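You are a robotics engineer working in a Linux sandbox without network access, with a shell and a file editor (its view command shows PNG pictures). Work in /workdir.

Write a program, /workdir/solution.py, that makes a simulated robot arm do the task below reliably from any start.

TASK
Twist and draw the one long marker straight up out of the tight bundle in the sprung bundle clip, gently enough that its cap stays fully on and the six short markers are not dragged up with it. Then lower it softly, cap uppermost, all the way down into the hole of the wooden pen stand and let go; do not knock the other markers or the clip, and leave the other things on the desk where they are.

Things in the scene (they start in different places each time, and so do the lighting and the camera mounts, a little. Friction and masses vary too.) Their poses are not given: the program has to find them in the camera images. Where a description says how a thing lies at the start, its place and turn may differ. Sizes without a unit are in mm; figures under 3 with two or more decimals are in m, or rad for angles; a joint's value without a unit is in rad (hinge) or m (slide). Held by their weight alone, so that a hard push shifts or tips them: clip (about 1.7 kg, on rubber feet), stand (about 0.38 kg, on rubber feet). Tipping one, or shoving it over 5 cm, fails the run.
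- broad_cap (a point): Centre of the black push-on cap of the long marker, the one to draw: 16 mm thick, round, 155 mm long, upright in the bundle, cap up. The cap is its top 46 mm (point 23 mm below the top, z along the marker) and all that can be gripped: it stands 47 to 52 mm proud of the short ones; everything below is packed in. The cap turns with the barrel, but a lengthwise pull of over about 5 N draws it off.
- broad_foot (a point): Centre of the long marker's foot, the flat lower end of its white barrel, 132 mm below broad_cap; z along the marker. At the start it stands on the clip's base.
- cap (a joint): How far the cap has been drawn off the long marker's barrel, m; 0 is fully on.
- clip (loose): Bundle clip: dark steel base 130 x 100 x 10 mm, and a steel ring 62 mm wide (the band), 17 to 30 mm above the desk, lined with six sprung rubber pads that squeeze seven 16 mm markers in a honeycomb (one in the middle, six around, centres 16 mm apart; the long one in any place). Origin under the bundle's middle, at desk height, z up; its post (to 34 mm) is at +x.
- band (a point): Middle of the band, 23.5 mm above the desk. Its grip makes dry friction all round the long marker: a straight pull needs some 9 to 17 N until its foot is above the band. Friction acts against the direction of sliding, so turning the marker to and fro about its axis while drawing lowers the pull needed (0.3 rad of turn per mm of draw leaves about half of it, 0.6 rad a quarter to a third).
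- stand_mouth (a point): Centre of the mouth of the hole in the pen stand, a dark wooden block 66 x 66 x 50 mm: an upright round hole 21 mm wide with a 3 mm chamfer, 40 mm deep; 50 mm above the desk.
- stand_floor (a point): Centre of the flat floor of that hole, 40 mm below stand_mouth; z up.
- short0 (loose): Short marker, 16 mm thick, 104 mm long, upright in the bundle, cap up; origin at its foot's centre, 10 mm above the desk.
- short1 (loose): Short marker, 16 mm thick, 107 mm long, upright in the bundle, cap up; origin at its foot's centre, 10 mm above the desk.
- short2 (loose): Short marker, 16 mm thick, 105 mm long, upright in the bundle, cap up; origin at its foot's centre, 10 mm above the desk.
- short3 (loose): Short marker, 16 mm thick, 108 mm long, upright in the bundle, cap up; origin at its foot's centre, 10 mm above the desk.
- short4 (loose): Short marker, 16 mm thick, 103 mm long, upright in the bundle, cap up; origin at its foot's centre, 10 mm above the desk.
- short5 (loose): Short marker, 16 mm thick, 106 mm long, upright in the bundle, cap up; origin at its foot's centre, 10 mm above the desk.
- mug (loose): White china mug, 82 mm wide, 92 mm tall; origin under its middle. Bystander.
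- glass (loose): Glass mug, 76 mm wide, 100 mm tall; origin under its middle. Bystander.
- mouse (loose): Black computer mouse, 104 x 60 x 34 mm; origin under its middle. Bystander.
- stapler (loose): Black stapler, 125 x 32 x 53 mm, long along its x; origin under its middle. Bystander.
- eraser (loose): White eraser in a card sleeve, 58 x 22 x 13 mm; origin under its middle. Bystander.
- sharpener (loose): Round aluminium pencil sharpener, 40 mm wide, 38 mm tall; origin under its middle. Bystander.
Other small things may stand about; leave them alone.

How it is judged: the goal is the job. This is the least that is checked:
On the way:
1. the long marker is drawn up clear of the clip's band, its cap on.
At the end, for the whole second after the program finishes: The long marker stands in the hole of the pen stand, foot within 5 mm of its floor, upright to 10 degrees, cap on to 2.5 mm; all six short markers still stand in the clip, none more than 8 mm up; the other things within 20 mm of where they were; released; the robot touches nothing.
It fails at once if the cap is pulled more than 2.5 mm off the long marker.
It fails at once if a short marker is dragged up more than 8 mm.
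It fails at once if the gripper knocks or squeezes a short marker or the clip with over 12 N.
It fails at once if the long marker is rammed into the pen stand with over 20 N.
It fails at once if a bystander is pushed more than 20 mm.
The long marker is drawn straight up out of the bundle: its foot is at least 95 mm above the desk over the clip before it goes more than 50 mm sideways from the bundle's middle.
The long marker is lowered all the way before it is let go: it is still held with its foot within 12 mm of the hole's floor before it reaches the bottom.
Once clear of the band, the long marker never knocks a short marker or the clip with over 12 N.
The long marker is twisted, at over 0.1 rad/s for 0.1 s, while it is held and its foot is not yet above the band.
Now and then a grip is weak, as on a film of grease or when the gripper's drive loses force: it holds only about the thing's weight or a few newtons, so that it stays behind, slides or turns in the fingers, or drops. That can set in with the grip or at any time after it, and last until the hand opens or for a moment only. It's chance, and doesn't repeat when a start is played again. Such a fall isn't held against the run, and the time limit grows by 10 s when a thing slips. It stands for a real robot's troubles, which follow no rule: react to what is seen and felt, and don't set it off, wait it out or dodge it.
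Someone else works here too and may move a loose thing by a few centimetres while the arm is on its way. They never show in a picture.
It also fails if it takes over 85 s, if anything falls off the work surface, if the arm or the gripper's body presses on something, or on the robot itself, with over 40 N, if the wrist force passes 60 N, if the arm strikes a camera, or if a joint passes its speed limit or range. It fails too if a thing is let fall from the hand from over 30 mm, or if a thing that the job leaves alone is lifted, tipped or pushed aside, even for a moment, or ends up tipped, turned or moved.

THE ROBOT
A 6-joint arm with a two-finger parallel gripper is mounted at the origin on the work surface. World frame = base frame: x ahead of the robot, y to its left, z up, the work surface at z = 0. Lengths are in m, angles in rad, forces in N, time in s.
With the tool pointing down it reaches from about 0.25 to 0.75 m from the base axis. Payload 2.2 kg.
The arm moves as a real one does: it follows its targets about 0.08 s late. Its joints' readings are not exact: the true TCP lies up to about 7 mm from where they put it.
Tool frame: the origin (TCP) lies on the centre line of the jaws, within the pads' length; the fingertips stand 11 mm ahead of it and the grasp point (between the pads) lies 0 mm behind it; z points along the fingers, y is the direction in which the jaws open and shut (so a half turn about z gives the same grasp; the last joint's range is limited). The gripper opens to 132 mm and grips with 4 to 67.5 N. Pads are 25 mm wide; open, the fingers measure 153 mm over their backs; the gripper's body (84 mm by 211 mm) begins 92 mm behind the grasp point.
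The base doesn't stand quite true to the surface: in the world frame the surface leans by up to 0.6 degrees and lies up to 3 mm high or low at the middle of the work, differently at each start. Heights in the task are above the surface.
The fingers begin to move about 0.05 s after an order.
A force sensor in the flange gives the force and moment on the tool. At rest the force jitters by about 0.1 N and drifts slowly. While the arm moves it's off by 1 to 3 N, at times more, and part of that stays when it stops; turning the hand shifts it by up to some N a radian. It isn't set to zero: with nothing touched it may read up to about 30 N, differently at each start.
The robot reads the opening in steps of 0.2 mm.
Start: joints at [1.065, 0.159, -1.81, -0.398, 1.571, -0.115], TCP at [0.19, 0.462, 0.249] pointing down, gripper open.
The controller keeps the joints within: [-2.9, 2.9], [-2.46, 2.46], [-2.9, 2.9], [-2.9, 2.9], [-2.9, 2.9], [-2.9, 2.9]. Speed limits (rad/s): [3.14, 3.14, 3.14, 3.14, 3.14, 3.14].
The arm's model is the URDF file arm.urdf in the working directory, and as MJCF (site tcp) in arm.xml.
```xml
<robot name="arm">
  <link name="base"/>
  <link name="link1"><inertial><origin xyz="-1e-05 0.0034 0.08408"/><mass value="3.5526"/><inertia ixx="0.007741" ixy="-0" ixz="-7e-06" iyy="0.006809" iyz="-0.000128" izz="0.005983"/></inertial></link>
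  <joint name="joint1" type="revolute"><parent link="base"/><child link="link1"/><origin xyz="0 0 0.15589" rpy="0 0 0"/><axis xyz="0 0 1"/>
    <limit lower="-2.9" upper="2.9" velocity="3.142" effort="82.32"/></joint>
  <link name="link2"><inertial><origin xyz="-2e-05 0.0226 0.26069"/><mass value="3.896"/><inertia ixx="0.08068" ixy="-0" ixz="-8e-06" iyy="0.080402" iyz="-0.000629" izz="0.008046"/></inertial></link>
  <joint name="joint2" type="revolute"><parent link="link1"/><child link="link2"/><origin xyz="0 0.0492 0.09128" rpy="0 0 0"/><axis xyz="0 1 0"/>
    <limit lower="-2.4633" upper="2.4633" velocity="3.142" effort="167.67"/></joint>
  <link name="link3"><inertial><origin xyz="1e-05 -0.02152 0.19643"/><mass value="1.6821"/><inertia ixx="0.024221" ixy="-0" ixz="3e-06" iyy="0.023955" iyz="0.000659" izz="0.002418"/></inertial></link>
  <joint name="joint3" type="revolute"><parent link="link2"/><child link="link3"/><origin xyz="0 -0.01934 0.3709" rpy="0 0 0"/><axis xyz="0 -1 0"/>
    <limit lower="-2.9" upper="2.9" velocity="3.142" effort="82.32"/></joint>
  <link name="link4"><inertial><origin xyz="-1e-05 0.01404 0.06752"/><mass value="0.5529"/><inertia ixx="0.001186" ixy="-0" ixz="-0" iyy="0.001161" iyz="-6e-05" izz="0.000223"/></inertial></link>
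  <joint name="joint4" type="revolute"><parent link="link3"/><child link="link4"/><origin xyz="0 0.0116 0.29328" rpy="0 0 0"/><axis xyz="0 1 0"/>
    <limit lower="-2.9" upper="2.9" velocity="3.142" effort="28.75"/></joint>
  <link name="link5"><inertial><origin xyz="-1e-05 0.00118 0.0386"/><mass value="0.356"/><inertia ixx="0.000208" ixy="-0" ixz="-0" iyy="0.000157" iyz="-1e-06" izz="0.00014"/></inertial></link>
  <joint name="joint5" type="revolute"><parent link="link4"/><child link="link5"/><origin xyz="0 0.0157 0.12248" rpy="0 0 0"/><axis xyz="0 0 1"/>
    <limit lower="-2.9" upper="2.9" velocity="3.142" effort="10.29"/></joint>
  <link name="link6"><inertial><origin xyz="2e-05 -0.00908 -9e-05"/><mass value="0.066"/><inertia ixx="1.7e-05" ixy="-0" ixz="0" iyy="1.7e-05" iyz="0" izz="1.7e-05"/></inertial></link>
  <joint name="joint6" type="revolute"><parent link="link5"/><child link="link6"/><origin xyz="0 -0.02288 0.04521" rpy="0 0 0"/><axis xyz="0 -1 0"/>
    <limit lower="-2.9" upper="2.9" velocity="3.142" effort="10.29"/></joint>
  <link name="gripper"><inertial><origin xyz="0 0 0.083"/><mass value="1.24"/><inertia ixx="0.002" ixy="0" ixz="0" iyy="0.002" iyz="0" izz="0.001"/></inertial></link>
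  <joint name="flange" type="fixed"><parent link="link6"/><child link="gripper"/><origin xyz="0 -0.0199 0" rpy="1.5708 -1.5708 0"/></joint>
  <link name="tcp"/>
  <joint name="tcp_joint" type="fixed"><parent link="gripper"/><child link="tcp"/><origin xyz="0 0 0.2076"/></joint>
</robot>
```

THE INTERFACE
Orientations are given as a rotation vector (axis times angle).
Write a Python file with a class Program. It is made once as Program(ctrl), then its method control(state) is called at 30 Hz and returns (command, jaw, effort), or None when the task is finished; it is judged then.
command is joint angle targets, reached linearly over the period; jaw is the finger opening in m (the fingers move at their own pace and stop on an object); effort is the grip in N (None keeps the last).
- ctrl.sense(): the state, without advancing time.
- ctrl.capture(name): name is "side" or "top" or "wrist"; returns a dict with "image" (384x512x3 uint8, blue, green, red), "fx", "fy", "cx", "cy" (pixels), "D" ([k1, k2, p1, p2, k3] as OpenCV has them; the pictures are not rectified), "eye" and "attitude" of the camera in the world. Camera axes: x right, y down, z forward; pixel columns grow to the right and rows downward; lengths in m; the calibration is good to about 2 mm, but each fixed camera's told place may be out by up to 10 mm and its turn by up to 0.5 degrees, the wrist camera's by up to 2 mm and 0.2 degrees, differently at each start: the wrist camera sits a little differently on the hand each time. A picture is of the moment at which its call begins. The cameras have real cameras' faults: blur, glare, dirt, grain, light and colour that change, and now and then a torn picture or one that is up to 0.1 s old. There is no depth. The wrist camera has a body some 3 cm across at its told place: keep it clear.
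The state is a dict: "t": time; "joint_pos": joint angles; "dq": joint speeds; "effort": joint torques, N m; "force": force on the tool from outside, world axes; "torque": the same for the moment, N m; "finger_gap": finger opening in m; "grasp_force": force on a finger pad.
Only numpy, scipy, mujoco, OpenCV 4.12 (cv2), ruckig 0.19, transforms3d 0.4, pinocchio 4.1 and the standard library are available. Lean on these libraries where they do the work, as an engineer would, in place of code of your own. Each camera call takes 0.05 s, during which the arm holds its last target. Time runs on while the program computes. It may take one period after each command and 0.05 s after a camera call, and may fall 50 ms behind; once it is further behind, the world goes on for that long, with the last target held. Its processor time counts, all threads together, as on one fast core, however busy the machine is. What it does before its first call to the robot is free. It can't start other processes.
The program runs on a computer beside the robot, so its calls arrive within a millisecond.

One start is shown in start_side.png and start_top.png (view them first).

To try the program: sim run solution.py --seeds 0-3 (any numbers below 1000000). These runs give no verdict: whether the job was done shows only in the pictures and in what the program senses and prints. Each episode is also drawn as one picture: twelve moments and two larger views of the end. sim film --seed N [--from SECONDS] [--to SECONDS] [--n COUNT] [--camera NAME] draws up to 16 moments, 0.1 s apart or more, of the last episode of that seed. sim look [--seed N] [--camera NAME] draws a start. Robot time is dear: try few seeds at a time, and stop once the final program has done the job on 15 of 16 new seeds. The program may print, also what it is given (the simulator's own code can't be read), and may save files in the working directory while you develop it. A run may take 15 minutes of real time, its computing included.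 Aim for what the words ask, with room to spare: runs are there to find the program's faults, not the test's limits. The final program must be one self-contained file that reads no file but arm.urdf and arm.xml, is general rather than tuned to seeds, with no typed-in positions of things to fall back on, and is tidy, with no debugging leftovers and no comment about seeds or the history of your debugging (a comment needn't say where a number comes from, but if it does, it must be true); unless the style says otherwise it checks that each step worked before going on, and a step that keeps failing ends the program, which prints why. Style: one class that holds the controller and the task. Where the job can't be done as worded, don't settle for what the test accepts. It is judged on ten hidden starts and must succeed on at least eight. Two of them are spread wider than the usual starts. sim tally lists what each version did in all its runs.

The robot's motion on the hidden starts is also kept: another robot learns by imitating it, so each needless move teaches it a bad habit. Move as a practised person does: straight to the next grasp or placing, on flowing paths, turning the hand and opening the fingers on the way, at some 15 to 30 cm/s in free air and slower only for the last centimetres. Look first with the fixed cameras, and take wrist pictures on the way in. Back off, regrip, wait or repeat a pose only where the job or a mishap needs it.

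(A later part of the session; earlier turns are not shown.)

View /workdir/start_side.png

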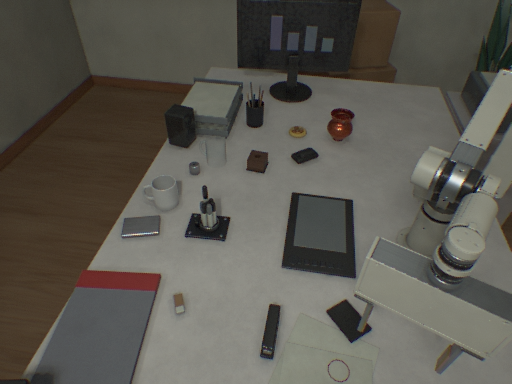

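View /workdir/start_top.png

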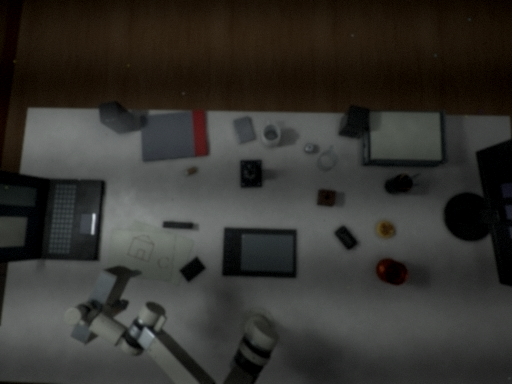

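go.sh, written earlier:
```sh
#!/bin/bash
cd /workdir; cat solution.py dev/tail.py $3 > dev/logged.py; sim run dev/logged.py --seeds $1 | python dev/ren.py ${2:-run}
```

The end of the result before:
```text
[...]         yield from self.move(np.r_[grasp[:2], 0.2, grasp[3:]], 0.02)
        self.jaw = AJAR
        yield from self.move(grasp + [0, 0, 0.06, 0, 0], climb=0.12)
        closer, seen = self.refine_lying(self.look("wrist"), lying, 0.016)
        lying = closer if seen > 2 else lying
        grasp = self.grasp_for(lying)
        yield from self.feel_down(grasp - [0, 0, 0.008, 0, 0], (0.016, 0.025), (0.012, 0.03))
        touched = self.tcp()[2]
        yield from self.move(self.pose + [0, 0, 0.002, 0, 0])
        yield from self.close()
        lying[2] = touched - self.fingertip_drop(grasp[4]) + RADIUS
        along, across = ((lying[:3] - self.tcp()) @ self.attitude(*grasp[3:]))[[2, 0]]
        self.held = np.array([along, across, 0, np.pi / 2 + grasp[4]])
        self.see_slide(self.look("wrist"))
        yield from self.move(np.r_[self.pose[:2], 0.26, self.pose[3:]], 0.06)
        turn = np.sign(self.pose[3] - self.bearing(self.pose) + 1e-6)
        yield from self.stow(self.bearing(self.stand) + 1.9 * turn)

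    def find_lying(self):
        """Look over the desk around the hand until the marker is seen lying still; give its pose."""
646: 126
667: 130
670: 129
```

```bash
cd /workdir && cat -n solution.py | sed -n 1,420p
```

```bash
cd /workdir && cat -n solution.py | sed -n '421,$p'
```

```bash
cd /workdir && cat dev/go.sh dev/tail.py dev/f3.py dev/plot.py dev/off5.py; sim tally
```

```text
     1	"""Twist the long marker out of the bundle clip and stand it in the pen stand.
     2	
     3	The fixed cameras find the clip and the stand; the wrist camera refines both on the way in and
     4	watches the marker in the fingers. A thing's pose is (x, y, z, yaw) and the hand's is
     5	(x, y, z, yaw, pitch), where pitch 0 points straight down. Units are m, rad, N and s.
     6	"""
     7	from types import SimpleNamespace
     8	
     9	import cv2
    10	import mujoco
    11	import numpy as np
    12	import ruckig
    13	from scipy.spatial.transform import Rotation
    14	
    15	DT = 1 / 30
    16	JOINT_RANGE = np.array([2.85, 2.4, 2.85, 2.85, 2.85, 2.85])
    17	JOINT_SPEED = 2.2
    18	
    19	# The long marker. Its origin is the centre of the cap, where it is gripped.
    20	RADIUS, HALF_CAP, TO_FOOT = 0.008, 0.023, 0.132
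    21	TO_RING = 0.1255          # where the white barrel meets the black ring near its foot
    22	# Heights above the desk.
    23	PLATE_TOP, BAND_TOP, SHORT_TOP, MOUTH, FLOOR = 0.010, 0.030, 0.118, 0.050, 0.010
    24	CARRY_HEIGHT = 0.145
    25	
    26	OPEN, AJAR, GRIP = 0.066, 0.038, 30.0
    27	STROKE = 1.3              # turn to either side while drawing
    28	TWIST = (1400, 700)       # rad per m of draw: deep in the band, and as the foot leaves it
    29	TOUCH = 2.8               # rise in force that means contact during a slow descent
    30	HAND_ROW = 296            # the gripper's body fills the wrist picture below this row
    31	
    32	
    33	class Program:
    34	    def __init__(self, ctrl):
    35	        cv2.setNumThreads(1)
    36	        self.ctrl = ctrl
    37	        self.model = mujoco.MjModel.from_xml_path("arm.xml")
    38	        self.data = mujoco.MjData(self.model)
    39	        self.otg, self.plan, self.path = ruckig.Ruckig(5), ruckig.InputParameter(5), ruckig.Trajectory(5)
    40	        self.plan.max_acceleration = [0.7, 0.7, 0.7, 6, 4]
    41	        self.plan.max_jerk = [5, 5, 7, 60, 30]
    42	        self.state = self.q = self.pose = None
    43	        self.jaw = OPEN
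    44	        self.camera = None            # the wrist camera's told place and turn on the hand
    45	        self.mount = np.zeros(3)      # correction to that place
    46	        self.clip = self.stand = None
    47	        self.held = None              # the gripped marker's pose in the frame of from_hand()
    48	        self.build_shapes()
    49	        self.script = self.task()
    50	
    51	    def control(self, state):
    52	        self.state = state
    53	        try:
    54	            return next(self.script, None)
    55	        except RuntimeError as why:
    56	            print(f"Stopped: {why}.")
    57	            return None
    58	
    59	    # ------------------------------------------------------------------ the task
    60	
    61	    def task(self):
    62	        self.q = np.array(self.state["joint_pos"])
    63	        tcp, hand = self.fk(self.q)
    64	        self.halt(np.r_[tcp, np.arctan2(hand[1, 0], hand[0, 0]), 0])
    65	        self.survey()
    66	        cap = yield from self.reach_cap()
    67	        slot, steps = cap[:2], self.draw_and_stow(cap)
    68	        for _ in range(4):
    69	            kept, foot = yield from self.while_held(steps)
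    70	            if kept:
    71	                yield from self.release()
    72	            else:
    73	                print("The marker is not in the fingers.")
    74	                self.jaw, self.held = OPEN, None
    75	                yield from self.move(self.clear_of_things(), 0.002)
    76	                yield from self.wait(0.3)
    77	            if any(self.stands_in_hole(self.look("wrist")) for _ in range(2)):
    78	                print("The marker stands in the pen stand.")
    79	                return
    80	            if foot is not None and np.linalg.norm(foot[:2] - slot) < 0.008:
    81	                steps = self.draw_again(slot)
    82	            else:
    83	                steps = self.pick_up_and_stow()
    84	        raise RuntimeError("the marker keeps getting away")
    85	
    86	    def while_held(self, steps):
    87	        """Run the steps, breaking off if the marker leaves the fingers.
    88	
    89	        Gives whether they ran to the end, and where the foot was when the marker was last held."""
    90	        foot = None
    91	        for command in steps:
    92	            yield command
    93	            if self.held is not None:
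    94	                if not self.holding():
    95	                    return False, foot
    96	                foot = self.foot()
    97	        return True, foot
    98	
    99	    def survey(self):
   100	        """Find the clip and the stand with the fixed cameras, and set the wrist camera true."""
   101	        self.calibrate(self.look("wrist"))
   102	        for leeway in (0, 0, 0.1, 0.2):
   103	            top, side = self.look("top"), self.look("side")
   104	            clip_seen, self.clip = self.search(top, side, self.clip_look, 0.115, np.pi, wooden=False)
   105	            stand_seen, self.stand = self.search(top, side, self.stand_look, 0.07, np.pi / 2, wooden=True)
   106	            if clip_seen > 0.77 - leeway and stand_seen > 0.93 - leeway:
   107	                return
   108	        raise RuntimeError("the fixed cameras do not show both the clip and the stand")
   109	
   110	    def reach_cap(self):
   111	        """Bring the open fingers around the long marker's cap, looking on the way; give the cap's centre."""
   112	        cap = self.clip[:3] + [0, 0, PLATE_TOP + TO_FOOT]
   113	        yaw, travel, level = self.bearing(cap), max(self.pose[2], cap[2] + 0.08), cap[2]
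   114	        votes, leans = np.zeros(len(self.slots)), np.zeros((len(self.slots), 4))
   115	        marks, misses, rest, dipped, forces = [0.11, 0.05, 0.015], 0, 0, False, []
   116	        while misses < 12:
   117	            away = np.linalg.norm(cap[:2] - self.pose[:2])
   118	            lined_up = not marks and away < 0.012 and np.diff(np.sort(votes))[-1] > 0.25
   119	            goal = np.r_[cap[:2], level if lined_up else level + 0.058 if away < 0.08 else travel, yaw, 0]
   120	            if not lined_up and self.pose[2] < cap[2] + 0.04:
   121	                goal[:2] = self.pose[:2]
   122	            yield self.toward(goal, climb=0.1 if lined_up else 0.15)
   123	            if self.pushed(forces) > 7 and lined_up:
   124	                print("The fingers met something above the bundle; looking again.")
   125	                self.halt(np.r_[self.tcp(), self.pose[3:]])
   126	                votes[:], misses = 0, misses + 3
   127	                continue
   128	            rest = rest + 1 if np.abs(goal - self.pose).max() < 3e-4 else 0
   129	            if marks and away < marks[0]:
   130	                marks.pop(0)
   131	            elif lined_up and not dipped and self.pose[2] < cap[2] + 0.038:
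   132	                dipped = True
   133	            elif rest < 3:
   134	                continue
   135	            v = self.look("wrist")
   136	            clip, seen = self.see_clip(v, 0.045 if misses < 2 else 0.08)
   137	            if seen > 0.6:
   138	                self.clip = clip
   139	                scores, caps = self.rate_slots(v)
   140	                votes += scores
   141	                slot = votes.argmax()
   142	                upright = self.place(self.slots, clip)[slot] + [0, 0, TO_FOOT]
   143	                found, sure = self.fit(v, v.gray, [(self.cap, 1)], np.r_[caps[slot], 0], (0.003, 0.003, 0, 0), (2, 2))
   144	                leans[slot] += sure ** 2 * (0.2 if marks else 1) * np.r_[found[:3] - upright, 1]
   145	                cap = upright + leans[slot, :3] / (leans[slot, 3] + 0.05)
   146	                if rest < 3 or abs(cap[2] - level) > 0.004:
   147	                    level = cap[2]
   148	                elif lined_up and np.linalg.norm(cap[:2] - goal[:2]) < 0.0015:
   149	                    return cap
   150	            misses += seen <= 0.6 or rest >= 3
   151	        raise RuntimeError("the long marker cannot be made out in the bundle")
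   152	
   153	    def draw_and_stow(self, cap):
   154	        yaw = self.pose[3]
   155	        yield from self.draw(cap[2])
   156	        yield from self.lift(yaw)
   157	        yield from self.stow(self.bearing(self.stand))
   158	
   159	    def close(self):
   160	        self.jaw = 0
   161	        for _ in range(20):
   162	            yield self.command()
   163	            if self.state["grasp_force"] > 0.5 * GRIP or self.state["finger_gap"] < RADIUS:
   164	                break
   165	
   166	    def take_up_slack(self):
   167	        """Rise a little as the fingers close in, so that the joints break free upward before the cap is held."""
   168	        goal, self.jaw = self.pose + [0, 0, 0.004, 0, 0], 0.028
   169	        for _ in range(27):
   170	            yield self.toward(goal)
   171	            if self.tcp()[2] > goal[2] - 0.0017:
   172	                break
   173	
   174	    def draw(self, cap_height):
   175	        """Grip the cap and turn it to and fro while drawing it slowly, until the foot has left the band."""
   176	        unloaded, middle, side = self.state["force"][2], self.pose[3], 1
   177	        for _ in range(5):
   178	            yield from self.take_up_slack()
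   179	            yield from self.close()
   180	            self.held = np.array([self.tcp()[2] - cap_height, 0, 0, 0])
   181	            self.see_cap_in_hand(self.look("wrist"), (0, 1), np.arange(-0.006, 0.006, 0.0002))
   182	            gripped, pace = self.held[0], SimpleNamespace(due=self.tcp()[2], pull=0.0, unloaded=unloaded)
   183	            for _ in range(24):
   184	                yield from self.stroke(middle + side * STROKE, pace)
   185	                self.see_slide(self.look("wrist"))
   186	                side, height = -side, self.foot()[2] - self.clip[2]
   187	                if height > BAND_TOP + 0.001:
   188	                    return
   189	                # A marker that is nearly out has little to hold it up, so it is not let go so readily.
   190	                if self.held[0] - gripped > (0.003 if height < BAND_TOP - 0.003 else 0.007):
   191	                    break
   192	            else:
   193	                raise RuntimeError("the marker does not come out of the band")
   194	            print("The marker slips in the fingers; gripping it again.")
   195	            cap_height = self.foot()[2] + TO_FOOT
   196	            self.jaw, self.held = AJAR, None
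   197	            yield from self.wait(0.2)
   198	            below = np.r_[self.pose[:2], cap_height - 0.008, self.pose[3:]]      # the joints stick on reversing
   199	            while self.tcp()[2] > cap_height + 0.002 and self.distance(below) > 1e-4:
   200	                yield self.toward(below, climb=0.02)
   201	            self.halt(np.r_[self.pose[:2], self.tcp()[2], self.pose[3:]])
   202	        raise RuntimeError("the marker keeps slipping in the fingers")
   203	
   204	    def stroke(self, yaw, pace):
   205	        """Turn the hand to the given yaw, rising only in step with the turn.
   206	
   207	        The rise is paced by the measured height, so that sticking joints build up no lead that
   208	        would jerk the cap, and it is eased if the pull grows."""
   209	        otg, plan, path = ruckig.Ruckig(1), ruckig.InputParameter(1), ruckig.Trajectory(1)
   210	        plan.max_velocity, plan.max_acceleration, plan.max_jerk = [2.7], [22], [300]
   211	        plan.current_position, plan.target_position = [self.pose[3]], [yaw]
   212	        otg.calculate(plan, path)
   213	        for t in np.arange(DT, path.duration + DT / 2, DT):
   214	            angle, z = path.at_time(t)[0][0], self.tcp()[2]
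   215	            pace.pull += 0.15 * (pace.unloaded - self.state["force"][2] - pace.pull)
   216	            twist = np.interp(self.foot()[2] - self.clip[2], (0.02, BAND_TOP), TWIST)
   217	            rise = abs(angle - self.pose[3]) / twist * np.interp(pace.pull, (4, 6.5), (1, 0.4))
   218	            pace.due = np.clip(pace.due + rise, z - 0.0005, z + 0.001)
   219	            self.halt(self.pose + [0, 0, rise * max(pace.due - z, 0) / 0.0005, angle - self.pose[3], 0])
   220	            yield self.command()
   221	
   222	    def lift(self, yaw):
   223	        """Raise the freed marker straight up until its foot is above the short ones."""
   224	        goal = np.r_[self.pose[:3], yaw, 0]
   225	        clear = self.clip[2] + SHORT_TOP + 0.014
   226	        while self.foot(self.pose)[2] < clear:
   227	            goal[2] += self.clip[2] + CARRY_HEIGHT - self.foot(goal)[2]
   228	            while self.foot(self.pose)[2] < clear + 0.002:
   229	                yield self.toward(goal)
   230	            self.see_slide(self.look("wrist"))
   231	
   232	    def stow(self, yaw):
   233	        # If it stops well inside the hole again and again, it is on the floor and sits lower in the fingers than seen.
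   234	        for floor in (FLOOR + 0.007, FLOOR + 0.007, MOUTH - 0.015, MOUTH - 0.015):
   235	            yield from self.carry(yaw)
   236	            if (yield from self.lower(yaw, floor)):
   237	                return
   238	            print("The marker did not reach the floor of the hole; lining it up again.")
   239	            rise = self.stand[2] + MOUTH + 0.012 - self.foot(self.pose)[2]
   240	            yield from self.move(self.pose + [0, 0, rise, 0, 0], 0.002)
   241	        raise RuntimeError("the marker does not go into the hole")
   242	
   243	    def carry(self, yaw):
   244	        """Bring the marker's foot to just above the hole, looking on the way."""
   245	        marks, misses, rest, dipped = [0.10, 0.03], 0, 0, False
   246	        while misses < 12:
   247	            foot = self.foot(self.pose)
   248	            away = np.linalg.norm(self.stand[:2] - foot[:2])
   249	            near = away < (0.09 if dipped else 0.05)
   250	            height = self.stand[2] + MOUTH + 0.009 if near else self.clip[2] + CARRY_HEIGHT
   251	            goal = self.hand_for(np.r_[self.stand[:2], height], yaw)
   252	            yield self.toward(goal)
   253	            rest = rest + 1 if self.distance(goal) < 0.002 else 0
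   254	            if marks and away < marks[0]:
   255	                marks.pop(0)
   256	            elif not marks and not dipped and self.distance(goal) < 0.025:
   257	                dipped = True
   258	            elif rest < 2:
   259	                continue
   260	            v = self.look("wrist")
   261	            self.see_slide(v)
   262	            stand, seen = self.see_stand(v, 0.05 if misses < 2 else 0.08)
   263	            if seen > 0.7:
   264	                self.stand = stand
   265	                foot_seen = dipped and (self.see_foot(v, 0.04) or rest >= 2 and self.see_foot(v, 0.2))
   266	                off = np.linalg.norm(stand[:2] - self.foot(self.pose)[:2])
   267	                if rest >= 2 and off < 0.002 and (foot_seen or misses >= 3):
   268	                    return
   269	            misses += seen <= 0.7 or rest >= 2
   270	        raise RuntimeError("the marker cannot be lined up with the stand's hole")
   271	
   272	    def lower(self, yaw, floor):
   273	        """Lower the marker until it touches; say whether its foot is then in the hole and below the given height."""
   274	        goal = self.hand_for(self.stand[:3] + [0, 0, FLOOR - 0.009], yaw)
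   275	        yield from self.feel_down(goal, (0.0125, 0.021, 0.039, 0.044), (0.009, 0.04, 0.04, 0.02))
   276	        v = self.look("wrist")
   277	        self.see_slide(v)
   278	        stand, seen = self.see_stand(v, 0.05)
   279	        if seen > 0.7 and np.linalg.norm(stand[:2] - self.stand[:2]) > 0.008:
   280	            self.stand = stand
   281	        foot = self.foot() - self.stand[:3]
   282	        return foot[2] < floor and np.linalg.norm(foot[:2]) < 0.008
   283	
   284	    def release(self):
   285	        self.jaw, self.held = OPEN, None
   286	        for _ in range(30):
   287	            yield self.command()
   288	            if self.state["finger_gap"] > AJAR:
   289	                break
   290	        else:
   291	            raise RuntimeError("the fingers do not open")
   292	        yield from self.move(np.r_[self.pose[:2], self.stand[2] + FLOOR + TO_FOOT + 0.06, self.pose[3:]])
   293	
   294	    # ------------------------------------------------------------------ after a fall
   295	
   296	    def clear_of_things(self):
   297	        """Where the hand comes to rest, high enough to pass over the clip."""
   298	        ahead = self.pose[:2] + 0.2 * np.array(self.plan.current_velocity[:2])
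   299	        return np.r_[ahead, max(self.pose[2], self.clip[2] + 0.23), self.pose[3:]]
   300	
   301	    def draw_again(self, slot):
   302	        """Take the marker that has dropped back into its slot, where the band stops it."""
   303	        cap = np.r_[slot, self.clip[2] + BAND_TOP + TO_FOOT]
   304	        yield from self.move(np.r_[cap + [0, 0, 0.05], self.bearing(cap), 0], 0.002)
   305	        lean = np.arange(-0.007, 0.0071, 0.0005)
   306	        leaning, seen = self.scan(self.look("wrist"), self.cap, 1, np.r_[cap, 0] + self.grid(lean, lean, [0], [0]))
   307	        cap = leaning[:3] if seen > 0.15 else cap
   308	        yield from self.move(np.r_[cap, self.bearing(cap), 0], climb=0.08)
   309	        yield from self.wait(0.1)
   310	        yield from self.draw_and_stow(cap)
   311	
   312	    def pick_up_and_stow(self):
   313	        """Take the lying marker with the hand slanting along it, so that the wrist can then stand it upright."""
   314	        lying = yield from self.find_lying()
   315	        grasp = self.grasp_for(lying)
   316	        yield from self.move(np.r_[grasp[:2], 0.2, grasp[3:]], 0.02)
   317	        self.jaw = AJAR
   318	        yield from self.move(grasp + [0, 0, 0.06, 0, 0], climb=0.12)
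   319	        closer, seen = self.refine_lying(self.look("wrist"), lying, 0.016)
   320	        lying = closer if seen > 2 else lying
   321	        grasp = self.grasp_for(lying)
   322	        yield from self.feel_down(grasp - [0, 0, 0.008, 0, 0], (0.016, 0.025), (0.012, 0.03))
   323	        touched = self.tcp()[2]
   324	        yield from self.move(self.pose + [0, 0, 0.002, 0, 0])
   325	        yield from self.close()
   326	        lying[2] = touched - self.fingertip_drop(grasp[4]) + RADIUS
   327	        along, across = ((lying[:3] - self.tcp()) @ self.attitude(*grasp[3:]))[[2, 0]]
   328	        self.held = np.array([along, across, 0, np.pi / 2 + grasp[4]])
   329	        self.see_slide(self.look("wrist"))
   330	        yield from self.move(np.r_[self.pose[:2], 0.26, self.pose[3:]], 0.06)
   331	        turn = np.sign(self.pose[3] - self.bearing(self.pose) + 1e-6)
   332	        yield from self.stow(self.bearing(self.stand) + 1.9 * turn)
   333	
   334	    def find_lying(self):
   335	        """Look over the desk around the hand until the marker is seen lying still; give its pose."""
   336	        reach, bearing = np.linalg.norm(self.pose[:2]), self.bearing(self.pose)
   337	        for out, round_ in ((0, 0), (0.15, 0), (0.1, 0.45), (-0.1, 0.45), (-0.15, 0), (-0.1, -0.45), (0.1, -0.45)):
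   338	            r, a = np.clip(reach + out, 0.35, 0.72), bearing + round_
   339	            yield from self.move(np.array([r * np.cos(a), r * np.sin(a), 0.31, a, 0]))
   340	            before = None
   341	            for _ in range(8):
   342	                yield from self.wait(0.2)
   343	                lying, seen = self.see_lying(self.look("wrist"))
   344	                if seen < 3:
   345	                    break
   346	                if before is not None and np.linalg.norm(lying[:2] - before[:2]) < 0.004:
   347	                    return lying
   348	                before = lying
   349	        raise RuntimeError("the fallen marker cannot be found")
   350	
   351	    def grasp_for(self, lying):
   352	        """A hand pose within reach that takes a lying marker where its cap and barrel meet."""
   353	        collar = self.place(np.array([[HALF_CAP, 0, 0]]), lying)[0]
   354	        turn = (lying[3] - self.bearing(collar) + np.pi) % (2 * np.pi) - np.pi
   355	        for pitch in (-0.7, -0.55, -0.4):
   356	            for most in (np.pi, 2.7, 2.55):
   357	                yaw = self.bearing(collar) + np.clip(turn, -most, most)
   358	                grasp = np.r_[collar + [0, 0, self.fingertip_drop(pitch) - RADIUS], yaw, pitch]
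   359	                if self.reachable(np.r_[grasp[:2], 0.2, grasp[3:]], grasp - [0, 0, 0.01, 0, 0]):
   360	                    return grasp
   361	        raise RuntimeError("the fallen marker lies out of reach")
   362	
   363	    @staticmethod
   364	    def fingertip_drop(pitch):
   365	        return 0.011 * np.cos(pitch) + 0.0125 * abs(np.sin(pitch))
   366	
   367	    # ------------------------------------------------------------------ the arm
   368	
   369	    def fk(self, q):
   370	        self.data.qpos[:] = q
   371	        mujoco.mj_kinematics(self.model, self.data)
   372	        return self.data.site_xpos[0].copy(), self.data.site_xmat[0].reshape(3, 3).copy()
   373	
   374	    def ik(self, pose, q):
   375	        want, q, jac = self.attitude(*pose[3:]), q.copy(), np.zeros((6, 6))
   376	        for _ in range(30):
   377	            tcp, hand = self.fk(q)
   378	            error = np.r_[pose[:3] - tcp, Rotation.from_matrix(want @ hand.T).as_rotvec()]
   379	            if np.abs(error).max() < 1e-6 and (np.abs(q) < JOINT_RANGE).all():
   380	                return q
   381	            mujoco.mj_comPos(self.model, self.data)
   382	            mujoco.mj_jacSite(self.model, self.data, jac[:3], jac[3:], 0)
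   383	            q += np.clip(np.linalg.solve(jac.T @ jac + 1e-6 * np.eye(6), jac.T @ error), -0.4, 0.4)
   384	        raise RuntimeError("the place is out of the arm's reach")
   385	
   386	    def reachable(self, *poses):
   387	        """Whether the hand can go through the poses in turn with the elbow still bent."""
   388	        q = self.q
   389	        try:
   390	            for start, end in zip((self.pose, *poses), poses):
   391	                for pose in np.linspace(start, end, 12)[1:]:
   392	                    q = self.ik(pose, q)
   393	                if q[2] > -0.3:
   394	                    return False
   395	        except RuntimeError:
   396	            return False
   397	        return True
   398	
   399	    @staticmethod
   400	    def attitude(yaw, pitch):
   401	        return Rotation.from_euler("ZYX", [yaw, pitch, np.pi]).as_matrix()
   402	
   403	    @staticmethod
   404	    def bearing(point):
   405	        return np.arctan2(point[1], point[0])
   406	
   407	    def tcp(self):
   408	        return self.fk(self.state["joint_pos"])[0]
   409	
   410	    def holding(self):
   411	        return abs(self.state["finger_gap"] - 2 * RADIUS) < 0.005
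   412	
   413	    def foot(self, pose=None):
   414	        """Where the held marker's foot is, by the joint readings or for a given hand pose."""
   415	        tcp, hand = self.fk(self.state["joint_pos"]) if pose is None else (pose[:3], self.attitude(*pose[3:]))
   416	        return tcp + hand[:, [2, 0, 1]] @ self.place(np.array([[TO_FOOT, 0, 0]]), self.held)[0]
   417	
   418	    def hand_for(self, foot, yaw):
   419	        """The hand pose that holds the marker upright with its foot at the given place."""
   420	        pose = np.array([0, 0, 0, yaw, self.held[3]])
```

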